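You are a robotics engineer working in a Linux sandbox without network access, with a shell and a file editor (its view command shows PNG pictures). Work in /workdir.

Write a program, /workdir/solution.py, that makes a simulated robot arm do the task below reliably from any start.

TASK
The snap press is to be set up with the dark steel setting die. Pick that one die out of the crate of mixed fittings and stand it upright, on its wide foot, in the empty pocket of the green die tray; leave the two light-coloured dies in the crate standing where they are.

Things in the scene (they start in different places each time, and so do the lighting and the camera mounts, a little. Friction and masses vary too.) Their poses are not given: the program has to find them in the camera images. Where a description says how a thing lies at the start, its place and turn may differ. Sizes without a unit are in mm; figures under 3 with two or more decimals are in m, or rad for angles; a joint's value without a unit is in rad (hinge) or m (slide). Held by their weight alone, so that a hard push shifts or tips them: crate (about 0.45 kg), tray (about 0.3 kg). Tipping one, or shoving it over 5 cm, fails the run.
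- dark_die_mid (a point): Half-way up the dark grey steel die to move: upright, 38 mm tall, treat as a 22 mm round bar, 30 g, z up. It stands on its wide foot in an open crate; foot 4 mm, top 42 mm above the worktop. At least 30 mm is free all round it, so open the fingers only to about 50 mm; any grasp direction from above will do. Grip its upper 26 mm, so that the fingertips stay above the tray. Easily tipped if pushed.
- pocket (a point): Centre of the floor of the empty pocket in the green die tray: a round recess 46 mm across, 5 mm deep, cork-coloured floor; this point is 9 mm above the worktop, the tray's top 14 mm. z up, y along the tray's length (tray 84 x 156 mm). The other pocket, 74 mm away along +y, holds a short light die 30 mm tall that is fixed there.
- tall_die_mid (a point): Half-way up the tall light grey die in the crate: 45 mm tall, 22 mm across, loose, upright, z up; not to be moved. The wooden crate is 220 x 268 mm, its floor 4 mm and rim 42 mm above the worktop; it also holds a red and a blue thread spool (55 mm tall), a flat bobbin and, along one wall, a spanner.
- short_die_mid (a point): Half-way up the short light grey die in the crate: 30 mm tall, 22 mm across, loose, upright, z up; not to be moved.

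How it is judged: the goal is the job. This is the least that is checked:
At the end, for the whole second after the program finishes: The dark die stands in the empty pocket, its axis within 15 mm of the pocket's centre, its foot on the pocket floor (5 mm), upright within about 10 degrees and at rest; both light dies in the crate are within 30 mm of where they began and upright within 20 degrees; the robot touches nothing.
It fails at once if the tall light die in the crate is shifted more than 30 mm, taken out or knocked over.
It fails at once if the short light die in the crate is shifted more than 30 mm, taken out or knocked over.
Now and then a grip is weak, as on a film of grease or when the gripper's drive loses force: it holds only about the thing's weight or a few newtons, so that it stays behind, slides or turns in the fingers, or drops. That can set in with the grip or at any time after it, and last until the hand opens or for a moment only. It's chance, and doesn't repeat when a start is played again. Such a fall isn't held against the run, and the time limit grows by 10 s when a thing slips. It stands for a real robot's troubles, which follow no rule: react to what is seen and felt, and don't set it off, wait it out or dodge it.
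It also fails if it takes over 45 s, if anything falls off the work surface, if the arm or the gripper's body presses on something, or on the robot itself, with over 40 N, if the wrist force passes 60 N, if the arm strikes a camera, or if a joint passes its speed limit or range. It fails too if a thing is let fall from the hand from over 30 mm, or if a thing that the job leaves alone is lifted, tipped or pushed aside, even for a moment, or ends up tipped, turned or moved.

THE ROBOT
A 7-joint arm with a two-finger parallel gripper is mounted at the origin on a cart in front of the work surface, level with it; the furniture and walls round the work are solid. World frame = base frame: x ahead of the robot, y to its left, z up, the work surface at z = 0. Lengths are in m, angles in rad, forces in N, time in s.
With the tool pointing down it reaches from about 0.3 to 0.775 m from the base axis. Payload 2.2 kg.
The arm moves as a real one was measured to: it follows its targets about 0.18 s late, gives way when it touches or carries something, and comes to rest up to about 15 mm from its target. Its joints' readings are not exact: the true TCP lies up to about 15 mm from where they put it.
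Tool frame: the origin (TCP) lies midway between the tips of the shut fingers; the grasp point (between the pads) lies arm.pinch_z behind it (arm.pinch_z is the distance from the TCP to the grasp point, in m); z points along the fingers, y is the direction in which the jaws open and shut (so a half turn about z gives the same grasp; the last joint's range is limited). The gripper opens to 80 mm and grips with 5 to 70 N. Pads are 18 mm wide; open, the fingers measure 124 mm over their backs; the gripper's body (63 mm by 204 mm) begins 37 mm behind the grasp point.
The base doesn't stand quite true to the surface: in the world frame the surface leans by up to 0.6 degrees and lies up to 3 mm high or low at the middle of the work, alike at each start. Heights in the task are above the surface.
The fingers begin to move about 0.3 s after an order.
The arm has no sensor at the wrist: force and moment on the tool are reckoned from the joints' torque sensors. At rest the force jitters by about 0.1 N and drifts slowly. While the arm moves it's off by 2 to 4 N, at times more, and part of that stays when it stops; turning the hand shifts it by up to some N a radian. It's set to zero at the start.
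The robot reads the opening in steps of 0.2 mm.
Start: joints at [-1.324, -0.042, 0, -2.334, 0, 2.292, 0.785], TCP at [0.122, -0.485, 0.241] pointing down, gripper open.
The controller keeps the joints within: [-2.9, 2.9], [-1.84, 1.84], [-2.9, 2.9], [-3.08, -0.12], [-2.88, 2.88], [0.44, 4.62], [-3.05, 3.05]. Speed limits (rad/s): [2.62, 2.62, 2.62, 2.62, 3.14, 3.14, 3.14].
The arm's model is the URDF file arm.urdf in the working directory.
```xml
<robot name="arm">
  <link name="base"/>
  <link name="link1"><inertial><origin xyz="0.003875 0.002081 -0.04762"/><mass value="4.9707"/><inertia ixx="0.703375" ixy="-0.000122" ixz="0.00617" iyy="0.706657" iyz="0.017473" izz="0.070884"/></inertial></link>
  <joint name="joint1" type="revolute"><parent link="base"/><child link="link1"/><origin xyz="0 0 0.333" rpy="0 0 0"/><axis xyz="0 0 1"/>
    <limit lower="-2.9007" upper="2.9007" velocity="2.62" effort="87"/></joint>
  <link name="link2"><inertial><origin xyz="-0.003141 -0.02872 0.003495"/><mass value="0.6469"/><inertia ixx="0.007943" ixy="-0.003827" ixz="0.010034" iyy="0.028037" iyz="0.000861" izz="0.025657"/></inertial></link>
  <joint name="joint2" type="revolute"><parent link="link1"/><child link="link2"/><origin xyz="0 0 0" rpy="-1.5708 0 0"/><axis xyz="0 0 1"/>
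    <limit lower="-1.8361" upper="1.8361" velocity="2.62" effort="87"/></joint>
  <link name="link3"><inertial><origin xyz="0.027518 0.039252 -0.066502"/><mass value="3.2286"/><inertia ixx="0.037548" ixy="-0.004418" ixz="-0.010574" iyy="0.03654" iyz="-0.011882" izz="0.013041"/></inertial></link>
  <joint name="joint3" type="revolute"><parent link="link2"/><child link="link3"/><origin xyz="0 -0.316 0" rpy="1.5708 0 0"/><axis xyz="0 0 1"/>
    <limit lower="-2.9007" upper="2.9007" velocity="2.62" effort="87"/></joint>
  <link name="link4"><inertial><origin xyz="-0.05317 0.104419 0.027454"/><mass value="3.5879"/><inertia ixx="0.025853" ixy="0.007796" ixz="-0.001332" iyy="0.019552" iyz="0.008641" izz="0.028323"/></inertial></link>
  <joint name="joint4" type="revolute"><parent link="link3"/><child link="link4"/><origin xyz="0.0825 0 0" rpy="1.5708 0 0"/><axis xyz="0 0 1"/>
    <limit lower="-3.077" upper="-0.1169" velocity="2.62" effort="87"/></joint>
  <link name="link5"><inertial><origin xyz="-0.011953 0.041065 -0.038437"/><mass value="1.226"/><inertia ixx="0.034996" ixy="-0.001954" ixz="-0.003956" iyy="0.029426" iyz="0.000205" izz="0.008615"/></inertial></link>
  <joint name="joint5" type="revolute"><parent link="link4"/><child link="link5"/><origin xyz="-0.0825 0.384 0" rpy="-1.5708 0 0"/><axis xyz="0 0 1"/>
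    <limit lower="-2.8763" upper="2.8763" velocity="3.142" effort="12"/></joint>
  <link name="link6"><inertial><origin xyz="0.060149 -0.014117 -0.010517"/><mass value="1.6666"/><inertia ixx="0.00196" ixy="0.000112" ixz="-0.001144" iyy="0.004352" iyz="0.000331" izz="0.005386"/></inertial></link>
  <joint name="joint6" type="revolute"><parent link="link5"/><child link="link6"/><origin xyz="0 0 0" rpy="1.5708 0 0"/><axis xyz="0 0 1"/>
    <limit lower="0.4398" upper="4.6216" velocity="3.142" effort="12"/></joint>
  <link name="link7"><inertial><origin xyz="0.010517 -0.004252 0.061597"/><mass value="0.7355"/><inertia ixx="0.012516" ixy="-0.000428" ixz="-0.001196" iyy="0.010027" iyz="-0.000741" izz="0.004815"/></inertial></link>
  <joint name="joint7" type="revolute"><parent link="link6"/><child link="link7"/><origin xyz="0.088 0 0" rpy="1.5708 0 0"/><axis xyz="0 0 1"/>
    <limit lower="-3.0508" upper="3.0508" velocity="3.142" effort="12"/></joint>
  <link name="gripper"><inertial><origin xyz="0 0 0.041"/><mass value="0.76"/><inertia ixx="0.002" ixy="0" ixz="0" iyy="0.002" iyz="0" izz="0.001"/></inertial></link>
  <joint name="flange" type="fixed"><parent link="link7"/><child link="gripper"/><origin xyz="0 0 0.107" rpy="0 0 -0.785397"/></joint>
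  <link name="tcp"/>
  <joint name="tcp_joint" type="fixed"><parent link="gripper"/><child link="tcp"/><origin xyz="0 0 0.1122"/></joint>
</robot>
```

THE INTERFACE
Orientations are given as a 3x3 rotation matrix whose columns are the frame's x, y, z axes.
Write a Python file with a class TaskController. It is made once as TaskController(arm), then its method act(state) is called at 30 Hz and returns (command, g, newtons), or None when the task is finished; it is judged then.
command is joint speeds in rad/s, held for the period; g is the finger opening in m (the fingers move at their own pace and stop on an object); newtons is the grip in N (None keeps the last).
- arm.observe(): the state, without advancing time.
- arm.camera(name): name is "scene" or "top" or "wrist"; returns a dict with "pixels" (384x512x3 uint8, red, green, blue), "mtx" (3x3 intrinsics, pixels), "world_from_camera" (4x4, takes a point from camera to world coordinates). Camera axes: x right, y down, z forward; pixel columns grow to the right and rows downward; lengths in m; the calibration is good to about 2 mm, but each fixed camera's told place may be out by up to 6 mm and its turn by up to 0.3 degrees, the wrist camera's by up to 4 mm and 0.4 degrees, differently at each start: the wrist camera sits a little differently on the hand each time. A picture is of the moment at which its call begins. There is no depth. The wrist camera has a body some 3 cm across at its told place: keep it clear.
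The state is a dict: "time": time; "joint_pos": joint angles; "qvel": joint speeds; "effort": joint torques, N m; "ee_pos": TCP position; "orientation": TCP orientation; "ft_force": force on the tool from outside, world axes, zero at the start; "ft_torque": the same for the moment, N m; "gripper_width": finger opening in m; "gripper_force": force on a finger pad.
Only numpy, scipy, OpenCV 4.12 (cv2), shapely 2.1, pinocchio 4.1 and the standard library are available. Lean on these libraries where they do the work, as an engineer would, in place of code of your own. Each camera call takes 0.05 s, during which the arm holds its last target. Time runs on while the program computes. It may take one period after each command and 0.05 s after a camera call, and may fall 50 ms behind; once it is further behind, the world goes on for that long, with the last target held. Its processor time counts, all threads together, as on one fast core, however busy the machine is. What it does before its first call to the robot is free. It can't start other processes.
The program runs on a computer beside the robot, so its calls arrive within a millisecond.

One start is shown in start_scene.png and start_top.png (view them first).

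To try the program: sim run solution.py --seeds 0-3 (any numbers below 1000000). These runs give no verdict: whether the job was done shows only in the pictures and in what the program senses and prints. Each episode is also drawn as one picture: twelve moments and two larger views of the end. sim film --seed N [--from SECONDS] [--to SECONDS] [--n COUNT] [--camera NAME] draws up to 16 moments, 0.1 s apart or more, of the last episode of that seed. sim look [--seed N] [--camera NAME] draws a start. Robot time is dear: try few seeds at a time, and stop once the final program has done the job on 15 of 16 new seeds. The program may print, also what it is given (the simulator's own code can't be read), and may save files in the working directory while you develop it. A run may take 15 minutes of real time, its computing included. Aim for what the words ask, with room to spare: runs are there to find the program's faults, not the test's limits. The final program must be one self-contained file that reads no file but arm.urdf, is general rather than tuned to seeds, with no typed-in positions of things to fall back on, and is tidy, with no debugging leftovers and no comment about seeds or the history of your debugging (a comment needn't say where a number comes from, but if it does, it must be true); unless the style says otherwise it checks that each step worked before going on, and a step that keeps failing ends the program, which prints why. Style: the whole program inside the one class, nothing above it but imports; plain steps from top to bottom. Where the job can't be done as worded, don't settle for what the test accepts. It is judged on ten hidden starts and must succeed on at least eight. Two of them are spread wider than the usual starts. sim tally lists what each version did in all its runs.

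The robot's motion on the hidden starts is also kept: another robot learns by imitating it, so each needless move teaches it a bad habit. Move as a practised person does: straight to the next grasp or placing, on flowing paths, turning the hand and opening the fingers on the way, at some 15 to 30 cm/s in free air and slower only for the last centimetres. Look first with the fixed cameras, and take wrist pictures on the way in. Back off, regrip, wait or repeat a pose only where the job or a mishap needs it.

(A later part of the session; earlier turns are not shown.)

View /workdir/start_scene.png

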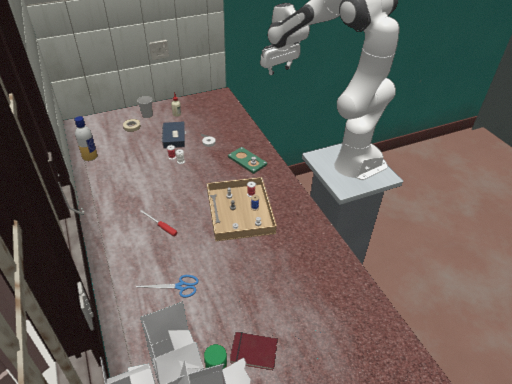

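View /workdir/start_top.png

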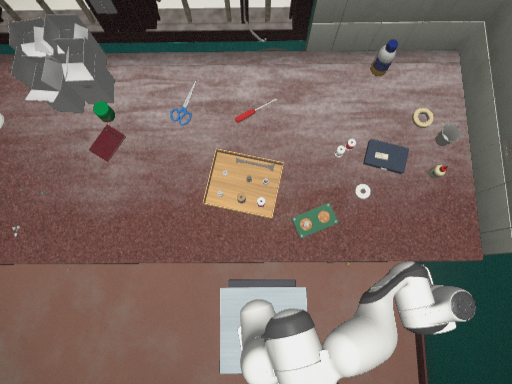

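```bash
cd /workdir && cat solution.py
```

```bash
cd /workdir && sim run solution.py --seeds 1000-1003; ls pics | tail
```

```text
from types import SimpleNamespace as Option

import cv2
import numpy as np
import pinocchio as pin
from scipy.optimize import least_squares
from shapely import LineString, Point


class TaskController:
    """Takes the dark die out of the crate and stands it in the tray's empty pocket.

    Places are kept as the top camera sees them. Wrist pictures taken on the way in measure
    `skew`, the offset from those places to where the joint readings put them.
    """

    # Lengths in m. A round thing's outline is a stack of cylinders: (from, to, radius) on its axis.
    DIE = ((-0.019, -0.009, 0.0109), (-0.019, 0.014, 0.0068), (0.014, 0.0186, 0.0072))
    POCKET = ((0.0, 0.0, 0.023), (0.005, 0.005, 0.023))  # the floor, and the rim that it is seen through
    DIE_HEIGHT, DIE_WIDTH = 0.038, 0.022
    CRATE_SIZE, CRATE_FLOOR = (0.220, 0.268), 0.004
    TRAY_SIZE, POCKET_FLOOR, POCKET_PITCH = (0.084, 0.156), 0.009, 0.074
    LEVELS = (0.014, 0.049, 0.060)  # tops of: tray and spanner; dies and crate rim; spools and clutter
    MAP_STEP, MAP_ORIGIN, MAP_SIZE = 0.002, np.array([0.15, -0.75]), (400, 750)
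    WORKTOP_COLOUR = np.array([133, 103, 96])
    PAD_CORNER = np.array([0.0088, 0.00885, -0.004])  # a pad's outer corner in the shut hand's frame
    UP = np.array([0.0, 0.0, 1.0])

    OPENING, GRIP_FORCE = 0.050, 30.0
    HOVER, LIFT = 0.105, 0.090
    FAST, BRISK, SLOW, GENTLE = 0.28, 0.16, 0.07, 0.05  # m/s
    TURN_RATE, JOINT_RATE = 1.2, 1.1  # rad/s
    DT = 1 / 30

    # The arm as springs and dampers at the joints and at the tool, fitted to recorded motions.
    JOINT_SPRING = np.diag([41.6, 56.3, 58.7, 44.5, 48.7, 65.0, 13.3])
    JOINT_DAMPER = np.diag([4.9, 8.9, 7.2, 7.2, 2.9, 6.9, 1.1])
    TOOL_SPRING = np.diag([383.0] * 3 + [20.0] * 3)
    TOOL_DAMPER = np.diag([33.0] * 3 + [2.7] * 3)
    FRICTION = np.array([0.84, 1.98, 0.87, 1.90, 1.49, 1.04, 0.79])

    def __init__(self, arm):
        cv2.setNumThreads(1)
        self.arm = arm
        self.model = pin.buildModelFromUrdf("arm.urdf")
        self.data = self.model.createData()
        self.tcp = self.model.getFrameId("tcp")
        # The joints are kept short of their limits, the wrist and a stretched elbow well short.
        self.lowest = self.model.lowerPositionLimit + [0.1, 0.1, 0.1, 0.1, 0.9, 0.5, 0.1]
        self.highest = self.model.upperPositionLimit - [0.1, 0.1, 0.1, 0.4, 0.9, 0.5, 0.1]
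        angles = np.linspace(0, 2 * np.pi, 120, endpoint=False)
        self.compass = np.c_[np.cos(angles), np.sin(angles)]
        self.window = np.hanning(32)[1:-1] / np.hanning(32).sum()
        self.opening = self.OPENING
        self.skew = 0.010 * self.UP  # errs on the high side until it has been measured
        self.slip = pin.SE3.Identity()  # hand motion that makes up for the die's shift in the fingers
        self.mount_errors = []
        self.last_look = 0.0
        self.held_width = self.DIE_WIDTH
        self.model_hand()
        self.steps = self.job()

    def act(self, state):
        self.state = state
        try:
            return next(self.steps, None)
        except RuntimeError as reason:
            print("Stopped:", reason)
            return None

    # ------------------------------------------------------------------ the job

    def job(self):
        self.start_servo()
        self.survey()
        for _ in range(5):
            if (yield from self.pick()):
                yield from self.put_down()
            yield from self.look_for_die()
            if self.die_in_pocket():
                yield from self.wait(1.0, self.at_rest)
                print("The dark die stands in the pocket.")
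                return
        raise RuntimeError("the die is still not standing in the pocket after five grasps")

    def pick(self):
        """Goes to the die, correcting by wrist pictures, and grips it. Tells whether it is held."""
        choice = self.choose_grasp()
        grasp, width, self.opening = choice.pose, choice.width, choice.opening
        self.sightings = 0
        for pose in (*choice.via, self.backed_off(grasp, self.HOVER)):
            yield from self.move(pose, self.FAST, self.track_die)
        self.free_force = self.state["ft_force"][2]
        yield from self.move(self.backed_off(grasp, 0.035), self.BRISK, self.track_die)
        if not (yield from self.wait(1.0, lambda: self.track_die() or self.sightings > 0)):
            print("The die is not where it was seen.")
            return False
        yield from self.move(grasp, self.SLOW, lambda: self.track_die() or self.pressing(10))
        yield from self.wait(1.0, lambda: self.track_die() or self.pressing(10) or self.near(grasp))
        if self.pressing(10):
            print("The hand met something on its way to the die.")
            self.halt()
            return False

        for _ in range(3):
            self.opening = 0.0
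            firm = yield from self.wait(1.1, lambda: self.state["gripper_force"] > 0.6 * self.GRIP_FORCE)
            if abs(self.state["gripper_width"] - width) > 0.005:
                print("The fingers missed the die.")
                return False
            if firm:
                self.note_hold(width)
                return True
            print("The grip is weak: gripping again.")
            yield from self.let_go(width)
        raise RuntimeError("the gripper does not reach its force")

    def put_down(self):
        """Carries the die to the pocket or, if it can't be stood up from this hold, to a clear spot."""
        lifted = self.raised(self.lead, self.LIFT)
        choice = self.choose_put_down(lifted)
        rest, above = choice.pose, self.raised(choice.pose, 0.020)
        crossing = [(pose, self.FAST) for pose in (*choice.via, self.backed_off(above, self.LIFT - 0.020))]
        for pose, speed in ((lifted, self.BRISK), *crossing, (above, self.BRISK)):
            self.free_force = self.state["ft_force"][2]
            yield from self.move(pose, speed, self.watch_carry)

        def landed():
            gap = self.hand().translation[2] - (rest * self.slip).translation[2]
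            return self.watch_carry() or (gap < 0.020 and self.pressing(2.5 if gap < 0.003 else 7.0))

        for depth in (0.005, 0.009):
            if (yield from self.move(self.raised(rest, -depth), self.GENTLE, landed)):
                break
            if (yield from self.wait(0.5, landed)):
                break
        if self.die_lost():
            print("The die slipped out of the fingers.")
            self.die = self.hand().act(self.held_centre)
            return
        self.halt()
        self.die = rest.act(self.held_centre)
        self.axis = rest.rotation @ self.held_axis
        yield from self.let_go(self.held_width)

    def look_for_die(self):
        """Draws the open hand back and finds the die, from higher up and around if need be."""
        self.opening = max(self.opening, self.held_width + 0.020)
        self.lead, self.slip = self.lead * self.slip, pin.SE3.Identity()
        self.sightings = 0
        last_known = self.die
        hand = self.lead.rotation
        clear = self.backed_off(self.lead, max(self.HOVER - self.lead.translation[2], 0.0))
        yield from self.move(clear, self.BRISK)
        in_front = np.linalg.norm(clear.actInv(last_known)[:2]) < 0.05
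        if in_front and (yield from self.wait(0.8, self.spot_die)):
            return
        level = self.turn_onto(hand[:, 2], -self.UP) @ hand
        for x, y, height in ((0, 0, 0.17), (0, 0, 0.27), (0, -0.15, 0.27), (-0.1, 0, 0.27), (0.1, 0.15, 0.27)):
            place = last_known[:2] + [x, y]
            place *= np.clip(np.linalg.norm(place), 0.36, 0.68) / np.linalg.norm(place)
            view = pin.SE3(level, np.r_[place, height])
            if (yield from self.move(view, self.FAST, self.spot_die)) or (yield from self.wait(0.8, self.spot_die)):
                return
        raise RuntimeError("the die is nowhere to be seen")

    def let_go(self, width):
        self.opening = width + 0.020
        if not (yield from self.wait(2.0, lambda: self.state["gripper_width"] > width + 0.004)):
            raise RuntimeError("the fingers do not open")

    def note_hold(self, width):
        """Where the die is in the hand, given that the pads centre it and square it up."""
        hand = self.hand()
        self.held_width = width
        self.held_centre = hand.actInv(self.die) * [1, 0, 1]
        axis = hand.rotation.T @ self.axis * ([1, 0, 1] if width == self.DIE_WIDTH else [0, 1, 0])
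        self.held_axis = axis / np.linalg.norm(axis)
        self.shift_in_hand = np.zeros(2)

    def die_lost(self):
        return self.state["gripper_width"] < self.held_width - 0.005

    def die_in_pocket(self):
        return self.axis[2] > 0.98 and np.linalg.norm((self.die - self.pocket)[:2]) < 0.011

    # ------------------------------------------------------------------ choosing hand poses

    def choose_grasp(self):
        options = []
        if abs(self.axis[2]) > 0.7:
            # A die on its head is taken aslant, so that it can be laid down.
            lean = 0.0 if self.axis[2] > 0 else -np.pi / 4
            for yaw in np.radians(np.arange(0, 360, 6)):
                options.append(self.grasp_at(self.die + 0.010 * self.UP, yaw, lean, self.OPENING))
        else:
            # A fallen die with no room for a slanting grasp is taken from above and moved into the open.
            options += self.slanting_grasps(self.die, self.axis)
            heading, pinch = self.bearing(self.axis), self.die + 0.003 * self.UP
            for yaw in (heading, heading + np.pi):
                for askew in (-0.25, 0.0, 0.25):
                    for shift in (-0.008, 0.0, 0.008):
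                        options.append(self.grasp_at(pinch + shift * self.axis, yaw + askew, 0.0, 0.038,
                                                     bonus=-abs(shift) / 4 - abs(askew) / 80))
                # Held by its ends, it can be taken so high up that the gripper's body clears the spools.
                for rise in (0.0, 0.009):
                    for shift in (-0.004, 0.0, 0.004):
                        place = pinch + rise * self.UP + shift * np.cross(self.UP, self.axis)
                        options.append(self.grasp_at(place, yaw + np.pi / 2, 0.0, 0.050, self.DIE_HEIGHT,
                                                     bonus=-0.003 - (rise + abs(shift)) / 4))
        return self.best_option(options, self.lead, "grasp the die")

    def slanting_grasps(self, centre, axis):
        """Grasps of a lying die from its head's side, out of which it can be stood up."""
        heading, pinch = self.bearing(axis), centre + 0.007 * axis + 0.005 * self.UP
        return [self.grasp_at(pinch, heading + np.pi, np.radians(-45), 0.042, bonus=0.025),
                self.grasp_at(pinch, heading, np.radians(40), 0.042, bonus=0.023)]

    def grasp_at(self, pinch, yaw, lean, opening, width=DIE_WIDTH, bonus=0.0):
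        hand = pin.rpy.rpyToMatrix(np.pi, lean, yaw)
        return Option(pose=pin.SE3(hand, pinch + self.arm.pinch_z * hand[:, 2]), opening=opening, width=width,
                      bonus=bonus, then=[])

    def choose_put_down(self, start):
        """Upright in the pocket if this hold allows it, else lying where it can be taken aslant."""
        down = pin.rpy.rpyToMatrix(np.pi, 0, 0)
        axis = down @ self.held_axis
        self.to_pocket = axis[2] > np.cos(np.radians(55))
        if self.to_pocket:
            centres, hand = [self.pocket + self.DIE_HEIGHT / 2 * self.UP], self.turn_onto(axis, self.UP) @ down
        else:
            centres, hand = self.clear_spots(), self.turn_onto(axis, axis * [1, 1, 0]) @ down
        options = []
        for centre in centres:
            for yaw in np.radians(np.arange(0, 360, 6 if self.to_pocket else 20)):
                turned = pin.rpy.rpyToMatrix(0, 0, yaw) @ hand
                then = [] if self.to_pocket else self.slanting_grasps(centre, turned @ self.held_axis)[:1]
                options.append(Option(pose=pin.SE3(turned, centre - turned @ self.held_centre),
                                      opening=self.held_width + 0.020, bonus=0.0, then=then))
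        return self.best_option(options, start, "put the die down")

    def clear_spots(self):
        """Three places where a die can lie on open worktop, well within reach and near the pocket."""
        spots = self.on_map(np.mgrid[:self.MAP_SIZE[0]:15, :self.MAP_SIZE[1]:15].reshape(2, -1).T)
        spots = spots[(np.linalg.norm(spots, axis=1) < 0.66) & (spots[:, 0] > 0.40)]
        spots = np.c_[spots, np.full(len(spots), self.DIE_WIDTH / 2)]
        merit = np.minimum(self.room(spots), 0.12) - 0.15 * np.linalg.norm(spots - self.pocket, axis=1)
        return spots[np.argsort(-merit)[:3]]

    def best_option(self, options, start, purpose):
        """The option within reach that has most room and needs least turning, with its `via` poses."""
        for option in options:
            turn = np.linalg.norm(self.wrist_turn(start, option.pose))
            option.room = min(self.hand_room(self.backed_off(step.pose, height), step.opening)
                              for step in [option] + option.then for height in (0, 0.015, 0.035))
            option.merit = min(option.room, 0.012) + option.bonus - 0.003 * turn
        for option in sorted(options, key=lambda option: -option.merit):
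            if option.room < 0.002:
                continue
            above = self.backed_off(option.pose, self.LIFT)
            # Where the short way round would run the last joint out, the hand unwinds half-way there.
            unwound = self.raised(self.towards(start, above, 0.5), 0.02)
            unwound.rotation = pin.rpy.rpyToMatrix(np.pi, 0, self.bearing(unwound.translation))
            after = [pose for step in option.then for pose in (above, self.backed_off(step.pose, self.LIFT), step.pose)]
            for option.via in ([], [unwound]):
                if self.can_follow([start, *option.via, above, option.pose, *after], option.opening):
                    return option
        raise RuntimeError(f"there is no room or reach to {purpose}")

    def can_follow(self, poses, opening):
        """Whether the arm can pass through the poses with hand and wrist clear of everything."""
        joints, pose = self.trail[-1], poses[0]
        for goal in poses[1:]:
            for steps_left in range(12, 0, -1):
                pose = self.towards(pose, goal, 1 / steps_left)
                joints, miss = self.solve_joints(pose, joints)
                wrist = self.data.oMi[6].translation - self.skew
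                if miss > 0.01 or np.any((joints <= self.lowest) | (joints >= self.highest)):
                    return False
                if self.hand_room(pose, opening) <= 0 or min(self.room(wrist), wrist[2]) < 0.065:
                    return False
        return True

    def hand_room(self, pose, opening):
        """The least distance from fingers, gripper body and wrist camera to the things around."""
< truncated lines 286-470 >
...   for points, start in sorted(blobs, key=lambda blob: np.linalg.norm(blob[1] - near)):
            spread = np.array([self.back_project(picture, point, start[2]) for point in points]) - start
            lengthwise = np.linalg.svd(spread, full_matrices=False)[2][0]
            for posture in (self.UP, lengthwise, -lengthwise, -self.UP):
                if best > 0.92 or self.room(np.r_[start[:2], 0.030]) == 0:
                    break
                share, place, direction = self.fit_outline(picture, points, self.DIE, start, posture)
                if share > best and -0.005 < place[2] < 0.045 and self.room(np.r_[place[:2], 0.030]) > 0.003:
                    best, centre, axis = share, place, direction
        if centre is None:
            return False
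        height = self.floors[self.map_index(centre)] + (self.DIE_HEIGHT if abs(axis[2]) > 0.7 else self.DIE_WIDTH) / 2
        ray = centre - picture["world_from_camera"][:3, 3]
        steep = -ray[2] > 0.75 * np.linalg.norm(ray)
        centre = centre + (height - centre[2]) * (ray / ray[2] if steep else self.UP)
        still = self.sightings > 0 and np.linalg.norm(centre - self.die) < 0.004 and axis @ self.axis > 0.95
        self.die, self.axis = centre, axis
        self.sightings += 1
        return still

    def correct_skew(self, picture, seen, mapped):
        """Only a sharp, close picture gives a thing's distance as well as its direction. Tells whether it did."""
        ranged = picture["sharp"] and np.linalg.norm(seen - picture["world_from_camera"][:3, 3]) < 0.23
        if not ranged:
            seen = self.back_project(picture, self.project(picture, seen), mapped[2])
        self.skew += seen - mapped
        picture["world_from_camera"][:3, 3] -= seen - mapped
        return ranged

    def look_due(self, point, nearest):
        """Whether it is time for another picture, and one would show the point clear of the fingers."""
        x, y, z = self.hand().actInv(point)
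        in_view = nearest < z < 0.20 and -0.004 - 0.25 * z < x < 0.08 and -0.45 * z - 0.01 < y < 0.45 * z + 0.05
        return in_view and self.state["time"] - self.last_look > 0.24

    def snap(self):
        """A wrist picture, its pose corrected by where the finger pads appear."""
        state = self.arm.observe()
        picture = self.arm.camera("wrist")
        self.last_look = state["time"]
        hand = pin.SE3(state["orientation"], state["ee_pos"]).homogeneous
        mount = np.linalg.inv(hand) @ picture["world_from_camera"]
        if len(self.mount_errors) < 3 and abs(state["gripper_width"] - self.opening) < 0.001:
            self.measure_mount(dict(picture, world_from_camera=mount), state["gripper_width"])
        if self.mount_errors:
            mount[:3, 3] += np.median(self.mount_errors, axis=0)
        hand[:3, 3] -= self.skew
        jacobian = pin.computeFrameJacobian(self.model, self.data, state["joint_pos"], self.tcp)
        sharp = np.linalg.norm(jacobian[:3] @ state["qvel"]) < 0.20
        return dict(picture, world_from_camera=hand @ mount, mount=mount, sharp=sharp)

    def measure_mount(self, camera, width):
        """Finds each pad's outer corner by its two edges, and from both the camera's true place."""
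        grey = cv2.cvtColor(camera["pixels"], cv2.COLOR_RGB2GRAY).astype(np.float32)
        shade = cv2.GaussianBlur(np.log(grey + 15), (0, 0), 1)
        across, down = np.tanh(cv2.Sobel(shade, -1, 1, 0) / 2), np.tanh(cv2.Sobel(shade, -1, 0, 1) / 2)
        along = np.linspace(0.15, 0.85, 10)[:, None]
        corners, seen = [], []
        for side in (-1, 1):
            corner = (self.PAD_CORNER + [0, width / 2, 0]) * [1, side, 1]
            edges = ((-down, [0, -side * 0.008, 0]), (side * across, [0, 0, -0.013]))
            score = sum(cv2.getRectSubPix(slope, (57, 57), tuple(pixel)) for slope, edge in edges
                        for pixel in self.project(camera, corner + along * edge))
            peak = cv2.minMaxLoc(cv2.resize(score, None, fx=5, fy=5, interpolation=cv2.INTER_CUBIC))[3]
            corners.append(corner)
            seen.append(self.project(camera, corner) + (np.array(peak) - 2) / 5 - 28)
        fit = least_squares(lambda error: (self.project(camera, corners - error) - seen).ravel(),
                            np.zeros(3), x_scale=1e-3, method="lm")
        if np.abs(fit.fun).max() < 1.5 and np.abs(fit.x).max() < 0.008:
            self.mount_errors.append(fit.x)

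    @staticmethod
    def grey_mask(picture):
        """Pixels that are not bright and have under half the colour of their surroundings."""
        red, green, blue = cv2.split(cv2.GaussianBlur(picture["pixels"], (0, 0), 0.8).astype(np.float32))
        tint = np.hypot(red - green, green - blue)
        coarse = np.uint8(np.clip(tint[::4, ::4], 26, 255))
        around = cv2.resize(cv2.medianBlur(coarse, 35), tint.shape[::-1])
        mask = (tint < around / 2) & (tint < 0.24 * green + 6) & (green < 235)
        return cv2.morphologyEx(np.uint8(mask), cv2.MORPH_OPEN, np.ones((5, 5)))

    def blobs(self, picture, mask, shape, place, reach, valid=None):
        """Outline points and rough centre of each blob near the place that is about the shape's size."""
        pose = picture["world_from_camera"]
        for outline in cv2.findContours(np.uint8(mask), cv2.RETR_LIST, cv2.CHAIN_APPROX_NONE)[0]:
            if len(outline) < 50:
                continue
            points = outline[:, 0]
            centre = self.back_project(picture, points.mean(0), place[2])
            ray = centre - pose[:3, 3]
            radius = shape[0][2] * picture["mtx"][0, 0] / (ray @ pose[:3, 2])
            aside = np.linalg.norm(np.cross(centre - place, ray)) / np.linalg.norm(ray)
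            if radius > 0 and 0.2 < cv2.contourArea(outline) / (np.pi * radius ** 2) < 3 and aside < reach:
                if valid is not None:
                    points = points[valid[points[:, 1], points[:, 0]] > 0]
                if len(points) >= 40:
                    yield points[::len(points) // 40], centre

    def near_outline(self, picture, mask):
        """Like `blobs`, for a die whose blob runs into a neighbour's: the edges near where it should be."""
        points = np.vstack(cv2.findContours(mask, cv2.RETR_LIST, cv2.CHAIN_APPROX_NONE)[0])[::3, 0]
        points = points[np.abs(self.misfit(picture, points, self.DIE, self.die, self.axis)) < 7]
        scale = picture["mtx"][0, 0] / np.linalg.norm(self.die - picture["world_from_camera"][:3, 3])
        if 3 * len(points) > 0.065 * scale:
            yield points, self.die

    def fit_outline(self, picture, points, shape, centre, axis):
        """Fits a round thing to outline points: the share of them that it meets, its centre and axis."""
        def turned(x):
            return pin.rpy.rpyToMatrix(0, 0, x[3]) @ axis if len(x) > 3 else axis

        start = centre if abs(axis[2]) > 0.7 else np.r_[centre, 0]  # a lying thing's heading is fitted too
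        fit = least_squares(lambda x: self.misfit(picture, points, shape, x[:3], turned(x)), start,
                            x_scale=[1e-3, 1e-3, 1e-3, 0.05][:len(start)], loss="cauchy", xtol=1e-4, max_nfev=15)
        return np.mean(np.abs(fit.fun) < 1.5), fit.x[:3], turned(fit.x)

    def misfit(self, picture, points, shape, centre, axis):
        """Signed distances in pixels from outline points to a round thing's silhouette."""
        ring = self.compass[::4] @ self.turn_onto(self.UP, axis)[:, :2].T
        rims = [[centre + end * axis + radius * ring for end in ends] for *ends, radius in shape]
        extent = (self.project(picture, np.reshape(rims, (len(shape), -1, 3))) @ self.compass.T).max(1)
        distances = ((points @ self.compass.T)[:, None] - extent).max(2)
        return (distances.max(1) if shape is self.POCKET else distances.min(1)) + 0.6

    @staticmethod
    def project(picture, points):
        pose = picture["world_from_camera"]
        rays = (points - pose[:3, 3]) @ pose[:3, :3] @ picture["mtx"].T
        return rays[..., :2] / rays[..., 2:]

    @staticmethod
    def back_project(picture, pixel, height):
        pose = picture["world_from_camera"]
        ray = pose[:3, :3] @ np.linalg.solve(picture["mtx"], np.r_[pixel, 1])
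        return pose[:3, 3] + ray * (height - pose[2, 3]) / ray[2]

    # ------------------------------------------------------------------ motion

    def start_servo(self):
        """`lead` runs ahead from pose to pose; the arm follows a moving average of its `trail` of joints."""
        self.lead = self.hand()
        self.target = self.state["joint_pos"].copy()
        self.trail = np.tile(self.target, (len(self.window) + 7, 1))
        self.trim = np.zeros(7)
        self.clock = self.state["time"]

    def move(self, goal, speed, until=None):
        """Leads the hand to a pose; the next move blends in. Tells whether `until` cut it short."""
        while not (until and until()):
            distance = np.linalg.norm(goal.translation - self.lead.translation)
            angle = np.linalg.norm(self.wrist_turn(self.lead, goal))
            period = np.clip(self.arm.observe()["time"] - self.clock, self.DT, 3 * self.DT)
            share = period / max(distance / speed, angle / self.TURN_RATE, period)
            joints, _ = self.solve_joints(self.towards(self.lead, goal, share) * self.slip, self.trail[-1])
            haste = np.abs(joints - self.solve_joints(self.lead * self.slip, self.trail[-1])[0]).max() / period
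            share /= max(haste / self.JOINT_RATE, 1)
            self.lead = self.towards(self.lead, goal, share)
            yield self.servo()
            if share == 1:
                return False
        return True

    def wait(self, seconds, until):
        """Lets the arm catch up with the lead. Tells whether `until` came true in time."""
        end = self.state["time"] + seconds
        while not until():
            if self.state["time"] > end:
                return False
            yield self.servo()
        return True

    def halt(self):
        """Ends a slow move where the arm is now."""
        self.trail[:] = self.state["joint_pos"]
        self.lead = self.hand() * self.slip.inverse()

    def servo(self):
        """One command: the joint speeds that keep the arm on the trail in spite of lag and friction."""
        state = self.arm.observe()
        count = int(np.clip(round(2 * (state["time"] - self.clock) / self.DT), 2, 6))
        self.clock = state["time"]
        joints, _ = self.solve_joints(self.lead * self.slip, self.trail[-1])
        self.trail = np.vstack([self.trail[count:], np.linspace(self.trail[-1], joints, count + 1)[1:]])

        # The trail has two entries a period; a command takes effect some three periods on.
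        span = len(self.window)
        now, after_now, before, soon, after = (self.window @ self.trail[k:k + span] for k in (0, 1, 5, 6, 7))
        rate = (after - before) / self.DT
        acceleration = 4 * (after - 2 * soon + before) / self.DT ** 2
        error = now - state["joint_pos"]
        rate_error = 2 * (after_now - now) / self.DT - state["qvel"]
        self.trim = np.clip(self.trim + 3.5 * self.DT * np.clip(error, -0.03, 0.03), -0.04, 0.04)

        jacobian = pin.computeFrameJacobian(self.model, self.data, soon, self.tcp, pin.LOCAL_WORLD_ALIGNED)
        spring = self.JOINT_SPRING + jacobian.T @ self.TOOL_SPRING @ jacobian
        damper = self.JOINT_DAMPER + jacobian.T @ self.TOOL_DAMPER @ jacobian
        torque = (0.8 * pin.crba(self.model, self.data, soon) @ acceleration + damper @ rate
                  + 0.85 * self.FRICTION * np.tanh((rate + 2.5 * error) / 0.012))
        wanted = soon + np.linalg.solve(spring, torque) + self.trim + 0.2 * error + 0.06 * rate_error
        wanted = np.clip(wanted, self.lowest - 0.08, self.highest + 0.08)
        speeds = np.clip((wanted - self.target) / self.DT, -2.0, 2.0)
        self.target += speeds * self.DT
        return speeds, self.opening, self.GRIP_FORCE

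    def solve_joints(self, pose, joints):
        """Inverse kinematics from nearby joints, sparing the elbow's swivel; also the error left."""
        ease = np.array([1, 1, 0.1, 1, 1, 1, 1])[:, None]
        for _ in range(4):
            jacobian = pin.computeFrameJacobian(self.model, self.data, joints, self.tcp, pin.LOCAL_WORLD_ALIGNED)
            now = pin.updateFramePlacement(self.model, self.data, self.tcp)
            error = np.r_[pose.translation + self.skew - now.translation, pin.log3(pose.rotation @ now.rotation.T)]
            step = ease * jacobian.T @ np.linalg.solve(jacobian @ (ease * jacobian.T) + 1e-4 * np.eye(6), error)
            joints = np.clip(joints + step, self.lowest, self.highest)
        return joints, np.linalg.norm(error)

    def hand(self):
        return pin.SE3(self.state["orientation"], self.state["ee_pos"] - self.skew)

    def near(self, pose):
        """Whether the hand is lined up with the pose, and will be there before the fingers stir."""
        x, y, z = pose.actInv(self.hand().translation)
        return abs(x) < 0.003 and abs(y) < 0.002 and abs(z) < 0.010

    def pressing(self, newtons):
        return self.state["ft_force"][2] - self.free_force > newtons

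    def at_rest(self):
        return np.abs(self.trail - self.trail[-1]).max() < 0.01

    def raised(self, pose, height):
        return pin.SE3(pose.rotation, pose.translation + height * self.UP)

    @staticmethod
    def backed_off(pose, height):
        """The pose drawn back along the fingers until it is that much higher."""
        return pin.SE3(pose.rotation, pose.translation + height * pose.rotation[:, 2] / pose.rotation[2, 2])

    def towards(self, start, end, share):
        """A share of the way to a pose: straight, but bowed outwards where that would crowd the base."""
        here, there = start.translation[:2], end.translation[:2]
        point = start.translation + share * (end.translation - start.translation)
        crowding = np.clip((0.40 - LineString([here, there]).distance(Point(0, 0))) / 0.1, 0, 1)
        radius = (1 - share) * np.linalg.norm(here) + share * np.linalg.norm(there)
        point[:2] *= 1 + crowding * (radius / np.linalg.norm(point[:2]) - 1)
        swing = pin.rpy.rpyToMatrix(0, 0, self.bearing(point) - self.bearing(start.translation))
        return pin.SE3(swing @ start.rotation @ pin.exp3(share * self.wrist_turn(start, end)), point)

    def wrist_turn(self, start, end):
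        """The turn of the hand between two poses, less what the base's swing brings with it."""
        swing = pin.rpy.rpyToMatrix(0, 0, self.bearing(end.translation) - self.bearing(start.translation))
        return pin.log3((swing @ start.rotation).T @ end.rotation)

    @staticmethod
    def bearing(vector):
        return np.arctan2(vector[1], vector[0])

    @staticmethod
    def turn_onto(direction, other):
        return pin.Quaternion.FromTwoVectors(direction, other).matrix()
```

```text
seed 1000: ran (9.95 s)
  peaks (forces smoothed over 0.04 s; joint_speed as a share of its limit): {'wrist_N': 8.17, 'joint_speed': 0.24}
  printed:
    The dark die stands in the pocket.
seed 1001: ran (11.03 s)
  peaks (forces smoothed over 0.04 s; joint_speed as a share of its limit): {'wrist_N': 7.69, 'joint_speed': 0.3}
  printed:
    The dark die stands in the pocket.
seed 1002: ran (11.02 s)
  peaks (forces smoothed over 0.04 s; joint_speed as a share of its limit): {'wrist_N': 7.83, 'joint_speed': 0.25}
  printed:
    The dark die stands in the pocket.
seed 1003: ran (10.15 s)
  peaks (forces smoothed over 0.04 s; joint_speed as a share of its limit): {'wrist_N': 7.55, 'joint_speed': 0.28}
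  printed:
    The dark die stands in the pocket.
seed 1000 drawn, picture: /workdir/pics/film_29_1000.png
seed 1001 drawn, picture: /workdir/pics/film_29_1001.png
seed 1002 drawn, picture: /workdir/pics/film_29_1002.png
seed 1003 drawn, picture: /workdir/pics/film_29_1003.png
4 run
film_29_1002.png
film_29_1003.png
film_5_0.png
film_6_0.png
film_7_1.png
film_8_2.png
look_1.png
look_2.png
look_3.png
look_4.png
```

View /workdir/pics/film_29_1000.png

View /workdir/pics/film_29_1001.png

View /workdir/pics/film_29_1002.png

View /workdir/pics/film_29_1003.png

```bash
cd /workdir && sed -n 284,472p solution.py
```

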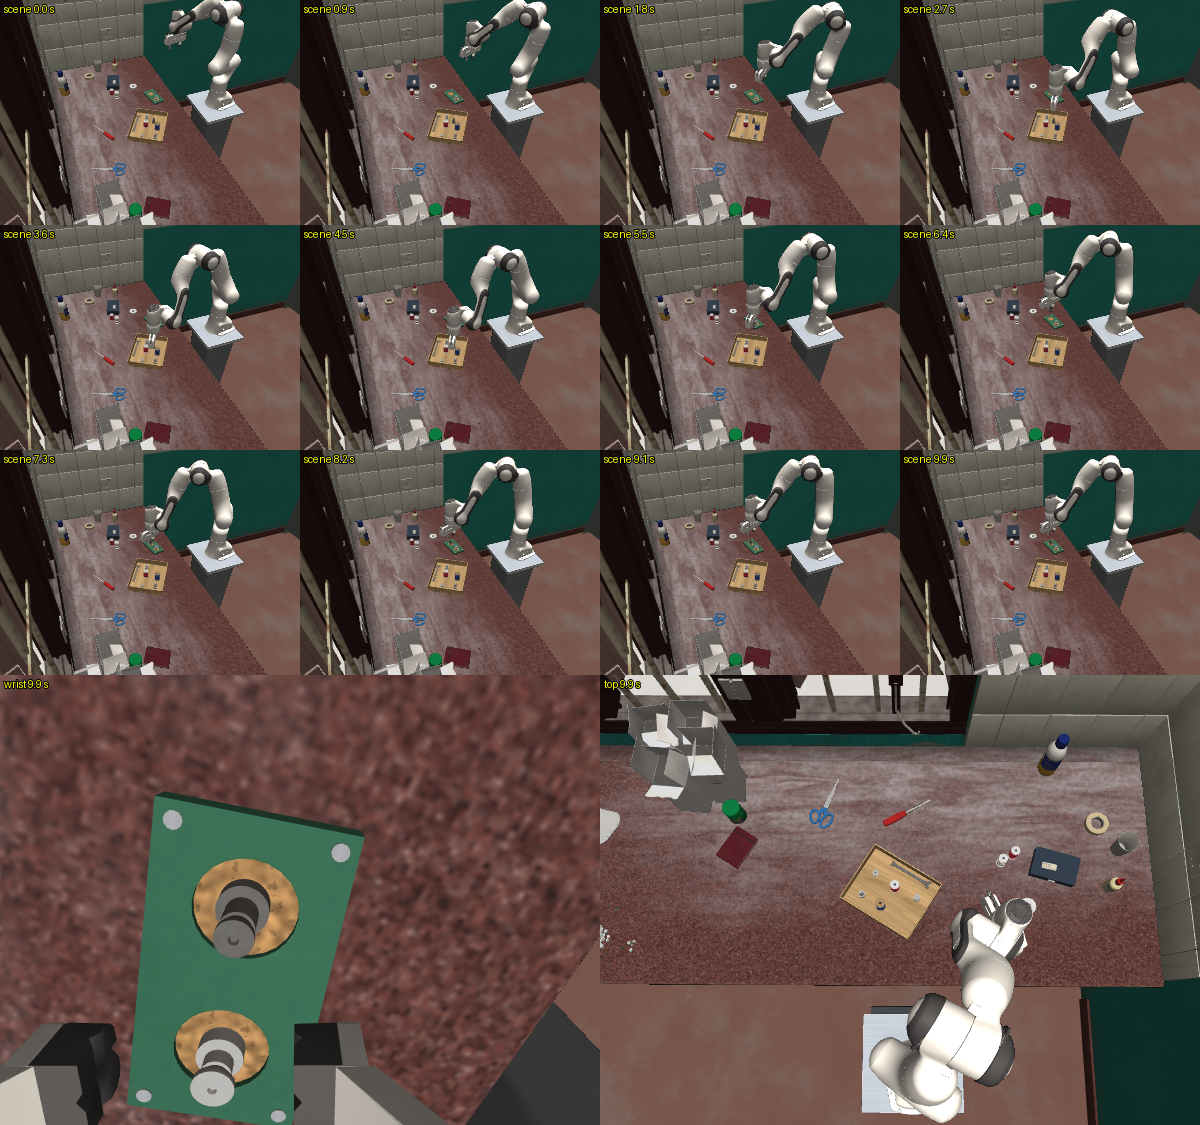

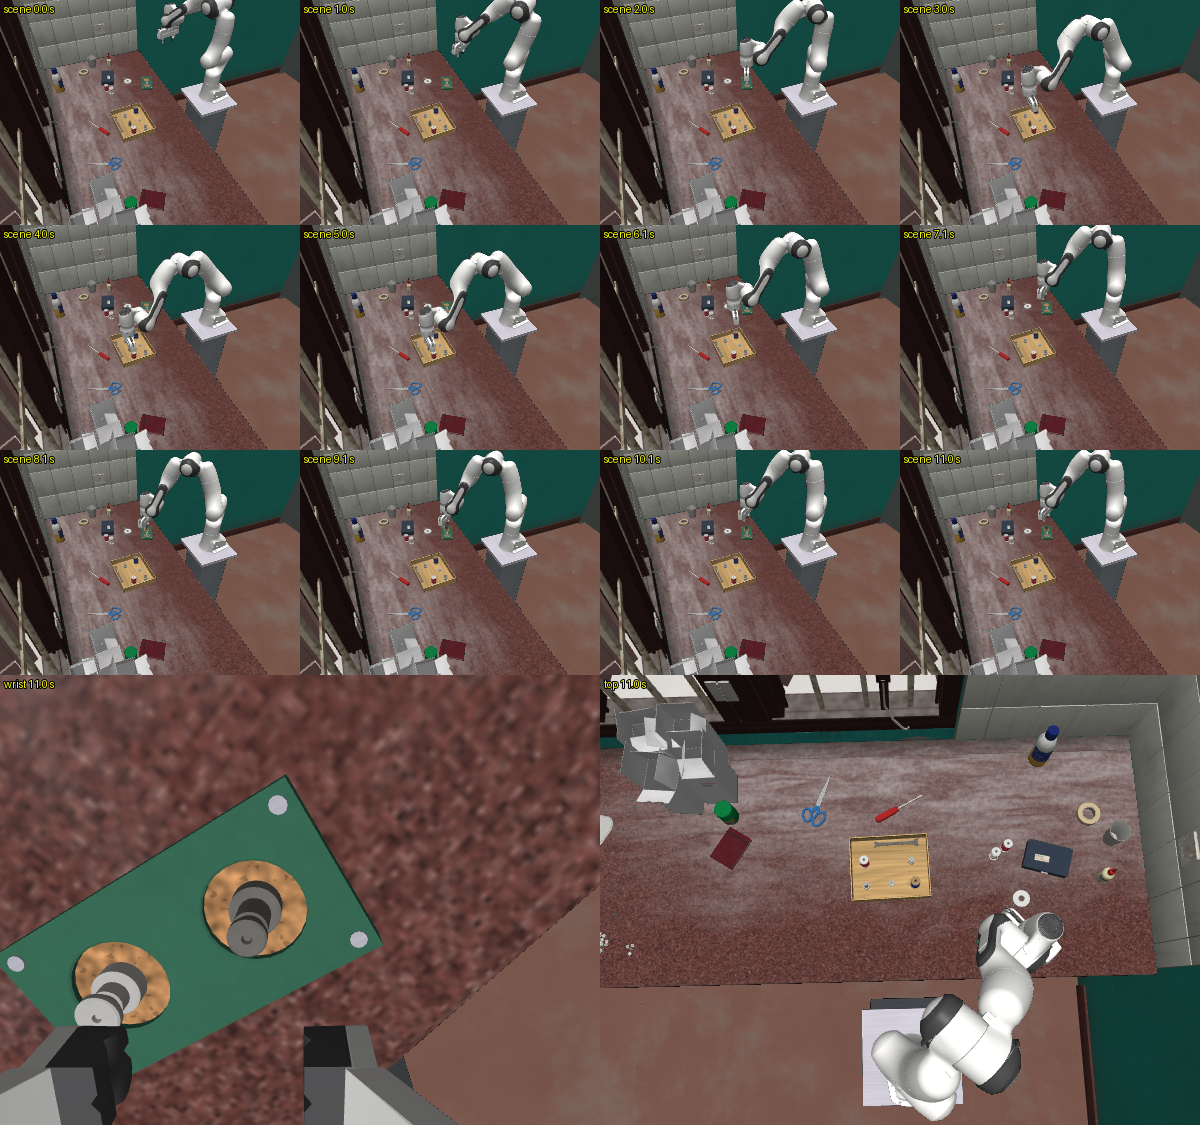

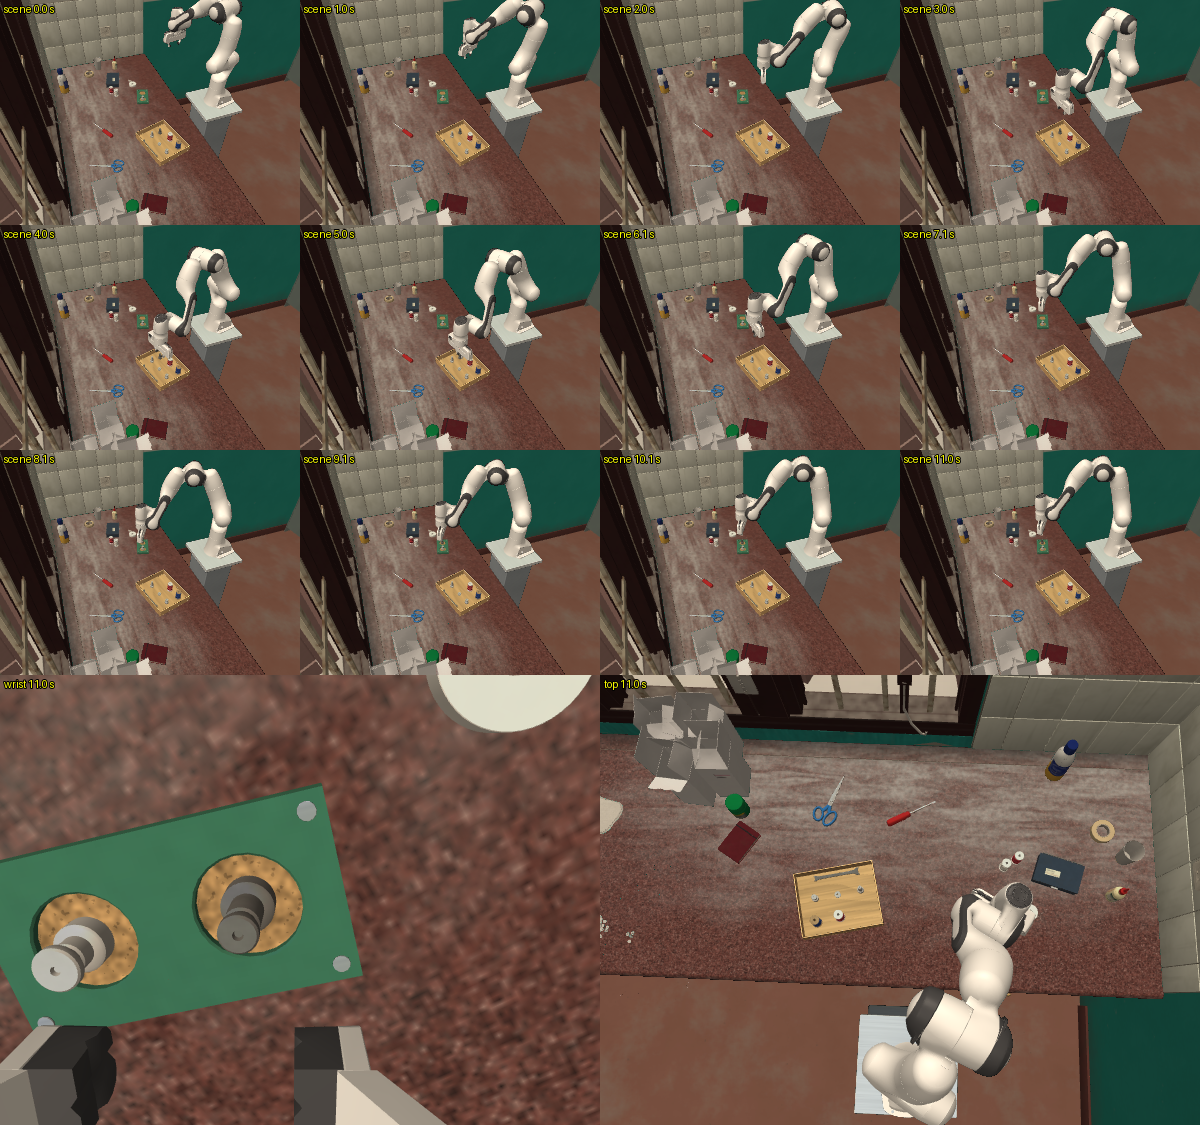

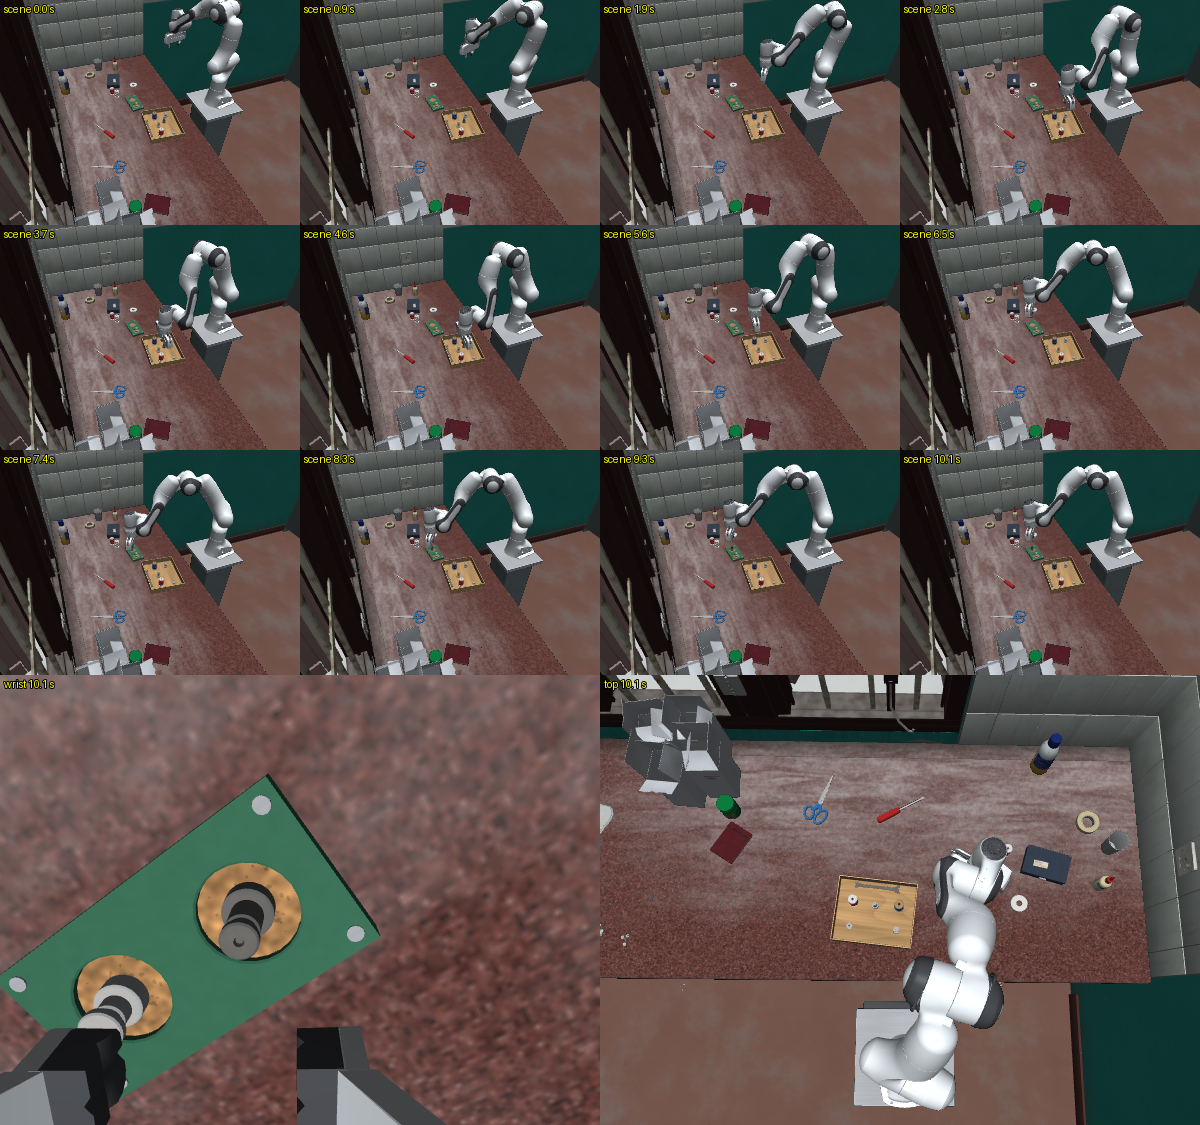

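```text
    def hand_room(self, pose, opening):
        """The least distance from fingers, gripper body and wrist camera to the things around."""
        points = self.hand_points + self.finger_sides * opening / 2
        return self.room(points @ pose.rotation.T + pose.translation).min()

    def room(self, points):
        above = np.maximum(points[..., 2:] - self.LEVELS, 0)
        return np.hypot(self.distances[self.map_index(points)], above).min(-1)

    def model_hand(self):
        """Points on the shut hand, and the way that each moves as the fingers open."""
        x, y, z = np.mgrid[-0.009:0.009:3j, 0:1:3j, -0.045:0:5j].reshape(3, -1)
        finger = np.c_[x, y * (0.013 - 0.2 * z), z]
        body = np.mgrid[-0.032:0.032:4j, -0.102:0.102:15j, -0.110:-0.046:2j].reshape(3, -1).T
        camera = np.mgrid[0.047:0.083:3j, 0.006:0.042:3j, -0.110:-0.074:2j].reshape(3, -1).T
        self.hand_points = np.vstack([finger, finger * [1, -1, 1], body, camera])
        self.finger_sides = np.zeros_like(self.hand_points)
        self.finger_sides[:2 * len(finger), 1] = np.repeat([1, -1], len(finger))

    # ------------------------------------------------------------------ top camera

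    def survey(self):
        """Finds the dark die and the empty pocket, and maps what the hand has to keep clear of."""
        picture = self.arm.camera("top")
        rgb = self.plan_view(picture, 0.02)
        hsv = cv2.cvtColor(rgb, cv2.COLOR_RGB2HSV)
        low, middle, tall = np.zeros((3, *rgb.shape[:2]), np.uint8)

        # In the crate, whatever isn't wood is a fitting; the die is the darkest solid grey one.
        wood = cv2.inRange(hsv, (12, 60, 100), (33, 255, 255))
        crate = self.find_rectangle(wood, self.CRATE_SIZE, "crate")
        inside = cv2.erode(crate, np.ones((13, 13)))
        floor = np.median(rgb[inside > 0], axis=0)
        pale = cv2.subtract(rgb[..., 0], rgb[..., 2]) < 0.5 * (floor[0] - floor[2])
        fittings = inside & (~wood | pale)
        _, labels, stats, centres = cv2.connectedComponentsWithStats(fittings)
        thickness = cv2.distanceTransform(fittings, cv2.DIST_L2, 5) * self.MAP_STEP
        greys = {}
        for k in np.flatnonzero(stats[1:, 4] >= 4) + 1:
            left, top, width, height = stats[k, :4]
            box = np.s_[top:top + height, left:left + width]
            blob, size = labels[box] == k, max(width, height) * self.MAP_STEP
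            colours = rgb[box][blob].astype(int)
            solid = thickness[box][blob].max() > max(0.007, 0.3 * size)
            if size > 0.06:
                low[box][blob] = 255
            elif solid and size < 0.034 and (colours[:, 2] - colours[:, 0]).max() < 12:
                greys[k] = colours.mean() / floor[0]
            else:
                self.draw_disc(tall, centres[k], 0.020)
        if not greys or min(greys.values()) > 0.66:
            raise RuntimeError("no dark die is to be seen in the crate")
        dark = min(greys, key=greys.get)
        self.die = np.r_[self.on_map(centres[dark]), self.CRATE_FLOOR + self.DIE_HEIGHT / 2]
        self.axis = self.UP
        for k in set(greys) - {dark}:
            self.draw_disc(middle, centres[k], 0.012)
        middle |= crate & ~cv2.erode(crate, np.ones((9, 9)))

        # The empty pocket is the widest patch of cork on the tray.
        red, green, blue = cv2.split(self.plan_view(picture, self.POCKET_FLOOR))
        tray = self.find_rectangle(np.uint8((green > 1.06 * red) & (green > blue)), self.TRAY_SIZE, "tray")
        depth = cv2.distanceTransform(tray & np.uint8((red > green) & (red > 1.2 * blue)), cv2.DIST_L2, 5)
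        if depth.max() * self.MAP_STEP < 0.015:
            raise RuntimeError("the tray has no empty pocket")
        pocket = np.argwhere(depth > 0.8 * depth.max()).mean(0)[::-1]
        self.pocket = np.r_[self.on_map(pocket), self.POCKET_FLOOR]
        along = np.argwhere(tray).mean(0)[::-1] - pocket
        self.draw_disc(middle, pocket + along / np.linalg.norm(along) * self.POCKET_PITCH / self.MAP_STEP, 0.012)
        low |= tray
        self.floors = np.select([depth * self.MAP_STEP > 0.010, tray > 0, crate > 0],
                                [self.POCKET_FLOOR, self.LEVELS[0], self.CRATE_FLOOR])

        # Clutter is whatever else stands out from the worktop around it.
        worktop = cv2.resize(cv2.medianBlur(rgb[::5, ::5], 21), self.MAP_SIZE)
        contrast = cv2.absdiff(cv2.blur(rgb, (3, 3)), worktop)
        tall |= ~cv2.inRange(contrast, (0, 0, 0), (45, 45, 45)) & ~cv2.dilate(crate | tray, np.ones((25, 25)))
        self.distances = self.MAP_STEP * np.dstack([cv2.distanceTransform(~layer, cv2.DIST_L2, 5)
                                                    for layer in (low, middle, tall)])

    def plan_view(self, picture, height):
        """The picture laid out on a level plane, columns along x, its colours balanced on the worktop."""
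        to_camera = np.linalg.inv(picture["world_from_camera"])[:3]
        plane = np.array([[self.MAP_STEP, 0, self.MAP_ORIGIN[0]], [0, self.MAP_STEP, self.MAP_ORIGIN[1]],
                          [0, 0, height], [0, 0, 1]])
        view = cv2.warpPerspective(picture["pixels"], picture["mtx"] @ to_camera @ plane, self.MAP_SIZE,
                                   flags=cv2.INTER_LINEAR | cv2.WARP_INVERSE_MAP)
        return cv2.transform(view, np.diag(self.WORKTOP_COLOUR / np.median(view[::8, ::8], axis=(0, 1))))

    def find_rectangle(self, mask, size, name):
        """A mask of the rectangle round the blob that best matches one of the given size and fills it."""
        least, corners = 0.5, None
        for outline in cv2.findContours(mask, cv2.RETR_EXTERNAL, cv2.CHAIN_APPROX_SIMPLE)[0]:
            box = cv2.minAreaRect(outline)
            unfilled = 1 - cv2.contourArea(outline) / max(box[1][0] * box[1][1], 1)
            misfit = np.abs(np.sort(box[1]) * self.MAP_STEP / size - 1).max() + unfilled
            if misfit < least:
                least, corners = misfit, cv2.boxPoints(box)
        if corners is None:
            raise RuntimeError(f"the {name} is not to be seen")
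        return cv2.fillConvexPoly(np.zeros_like(mask), np.int32(corners.round()), 255)

    def draw_disc(self, layer, cell, radius):
        cv2.circle(layer, np.int32(cell.round()), round(radius / self.MAP_STEP), 255, -1)

    def on_map(self, cells):
        return self.MAP_ORIGIN + self.MAP_STEP * cells

    def map_index(self, points):
        cells = ((points[..., :2] - self.MAP_ORIGIN) / self.MAP_STEP).round().astype(int)
        cells = np.clip(cells, 0, np.subtract(self.MAP_SIZE, 1))
        return cells[..., 1], cells[..., 0]

    # ------------------------------------------------------------------ wrist camera

    def track_die(self):
        """On the way in: corrects the skew by where the die is seen."""
        if not self.look_due(self.die, 0.006):
            return
        picture = self.snap()
        mask = self.grey_mask(picture)
        for points, start in (*self.blobs(picture, mask, self.DIE, self.die, 0.035), *self.near_outline(picture, mask)):
            share, centre, _ = self.fit_outline(picture, points, self.DIE, start, self.axis)
            if share > 0.7 and np.linalg.norm(centre - self.die) < 0.040:
                self.sightings += self.correct_skew(picture, centre, self.die)
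                return

    def watch_carry(self):
        """While carrying: follows the pocket and the die in the fingers. Tells whether the die is gone."""
        if self.die_lost():
            return True
        if self.to_pocket and self.look_due(self.pocket, 0.028):
            picture = self.snap()
            self.track_pocket(picture)
            self.track_hold(picture)
        return False

    def track_pocket(self, picture):
        red, green, blue = cv2.split(cv2.GaussianBlur(picture["pixels"], (0, 0), 0.8).astype(np.float32))
        cork = (red > green) & (red > 1.25 * blue)
        by_tray = cv2.dilate(np.uint8(green > 1.2 * red), np.ones((7, 7)))
        for points, start in self.blobs(picture, cork, self.POCKET, self.pocket, 0.035, by_tray):
            share, centre, _ = self.fit_outline(picture, points, self.POCKET, start, self.UP)
            if share > 0.7 and np.linalg.norm(centre - self.pocket) < 0.040:
                self.correct_skew(picture, centre, self.pocket)
                return

    def track_hold(self, picture):
        """Measures how far the die has slid and swung in the fingers, and makes the hand allow for it."""
        if self.held_axis[2] > -0.95:
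            return
        camera = dict(picture, world_from_camera=picture["mount"])
        fingertips = self.project(camera, self.PAD_CORNER)[1] - 5
        column = self.project(camera, self.held_centre)[0]
        outlines = cv2.findContours(np.uint8(self.grey_mask(picture)), cv2.RETR_EXTERNAL, cv2.CHAIN_APPROX_NONE)[0]
        inside = (column, fingertips)
        points = max(outlines, key=lambda outline: cv2.pointPolygonTest(outline, inside, True))[:, 0]
        points = points[(points[:, 1] < fingertips) & (abs(points[:, 0] - column) < 60)][::3]
        if len(points) < 25:
            return

        def shifted(shift):
            pivot = pin.SE3(np.eye(3), -self.arm.pinch_z * self.UP)
            swung = pin.SE3(pin.rpy.rpyToMatrix(0, shift[1], 0), np.zeros(3))
            return pivot * swung * pivot.inverse() * pin.SE3(np.eye(3), -shift[0] * self.held_axis)

        def misfit(shift):
            motion = shifted(shift)
            return self.misfit(camera, points, self.DIE, motion.act(self.held_centre), motion.rotation @ self.held_axis)

        fit = least_squares(misfit, self.shift_in_hand, x_scale=(1e-3, 0.03), loss="soft_l1", xtol=1e-2, max_nfev=20,
                            bounds=((-0.006, -0.6), (0.018, 0.6)))
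        slid, swung = fit.x - self.shift_in_hand
        if np.mean(np.abs(fit.fun) < 1.5) > 0.7 and (slid > 0.003 or abs(swung) > 0.1):
            print(f"The die has slid {1000 * fit.x[0]:.0f} mm and swung {np.degrees(fit.x[1]):.0f} degrees.")
            self.shift_in_hand, self.slip = fit.x, shifted(fit.x).inverse()

    def spot_die(self):
        """Seeks the die in any posture. Tells whether it has been seen to be at rest."""
        if self.state["time"] - self.last_look < 0.25 or self.hand().translation[2] < 0.06:
            return False
        picture = self.snap()
        self.track_pocket(picture)
        near = np.r_[self.die[:2], 0.018]
        blobs = self.blobs(picture, self.grey_mask(picture), self.DIE, near, 0.5)
        best, centre, axis = 0.75, None, None
        for points, start in sorted(blobs, key=lambda blob: np.linalg.norm(blob[1] - near)):
            spread = np.array([self.back_project(picture, point, start[2]) for point in points]) - start
            lengthwise = np.linalg.svd(spread, full_matrices=False)[2][0]
```

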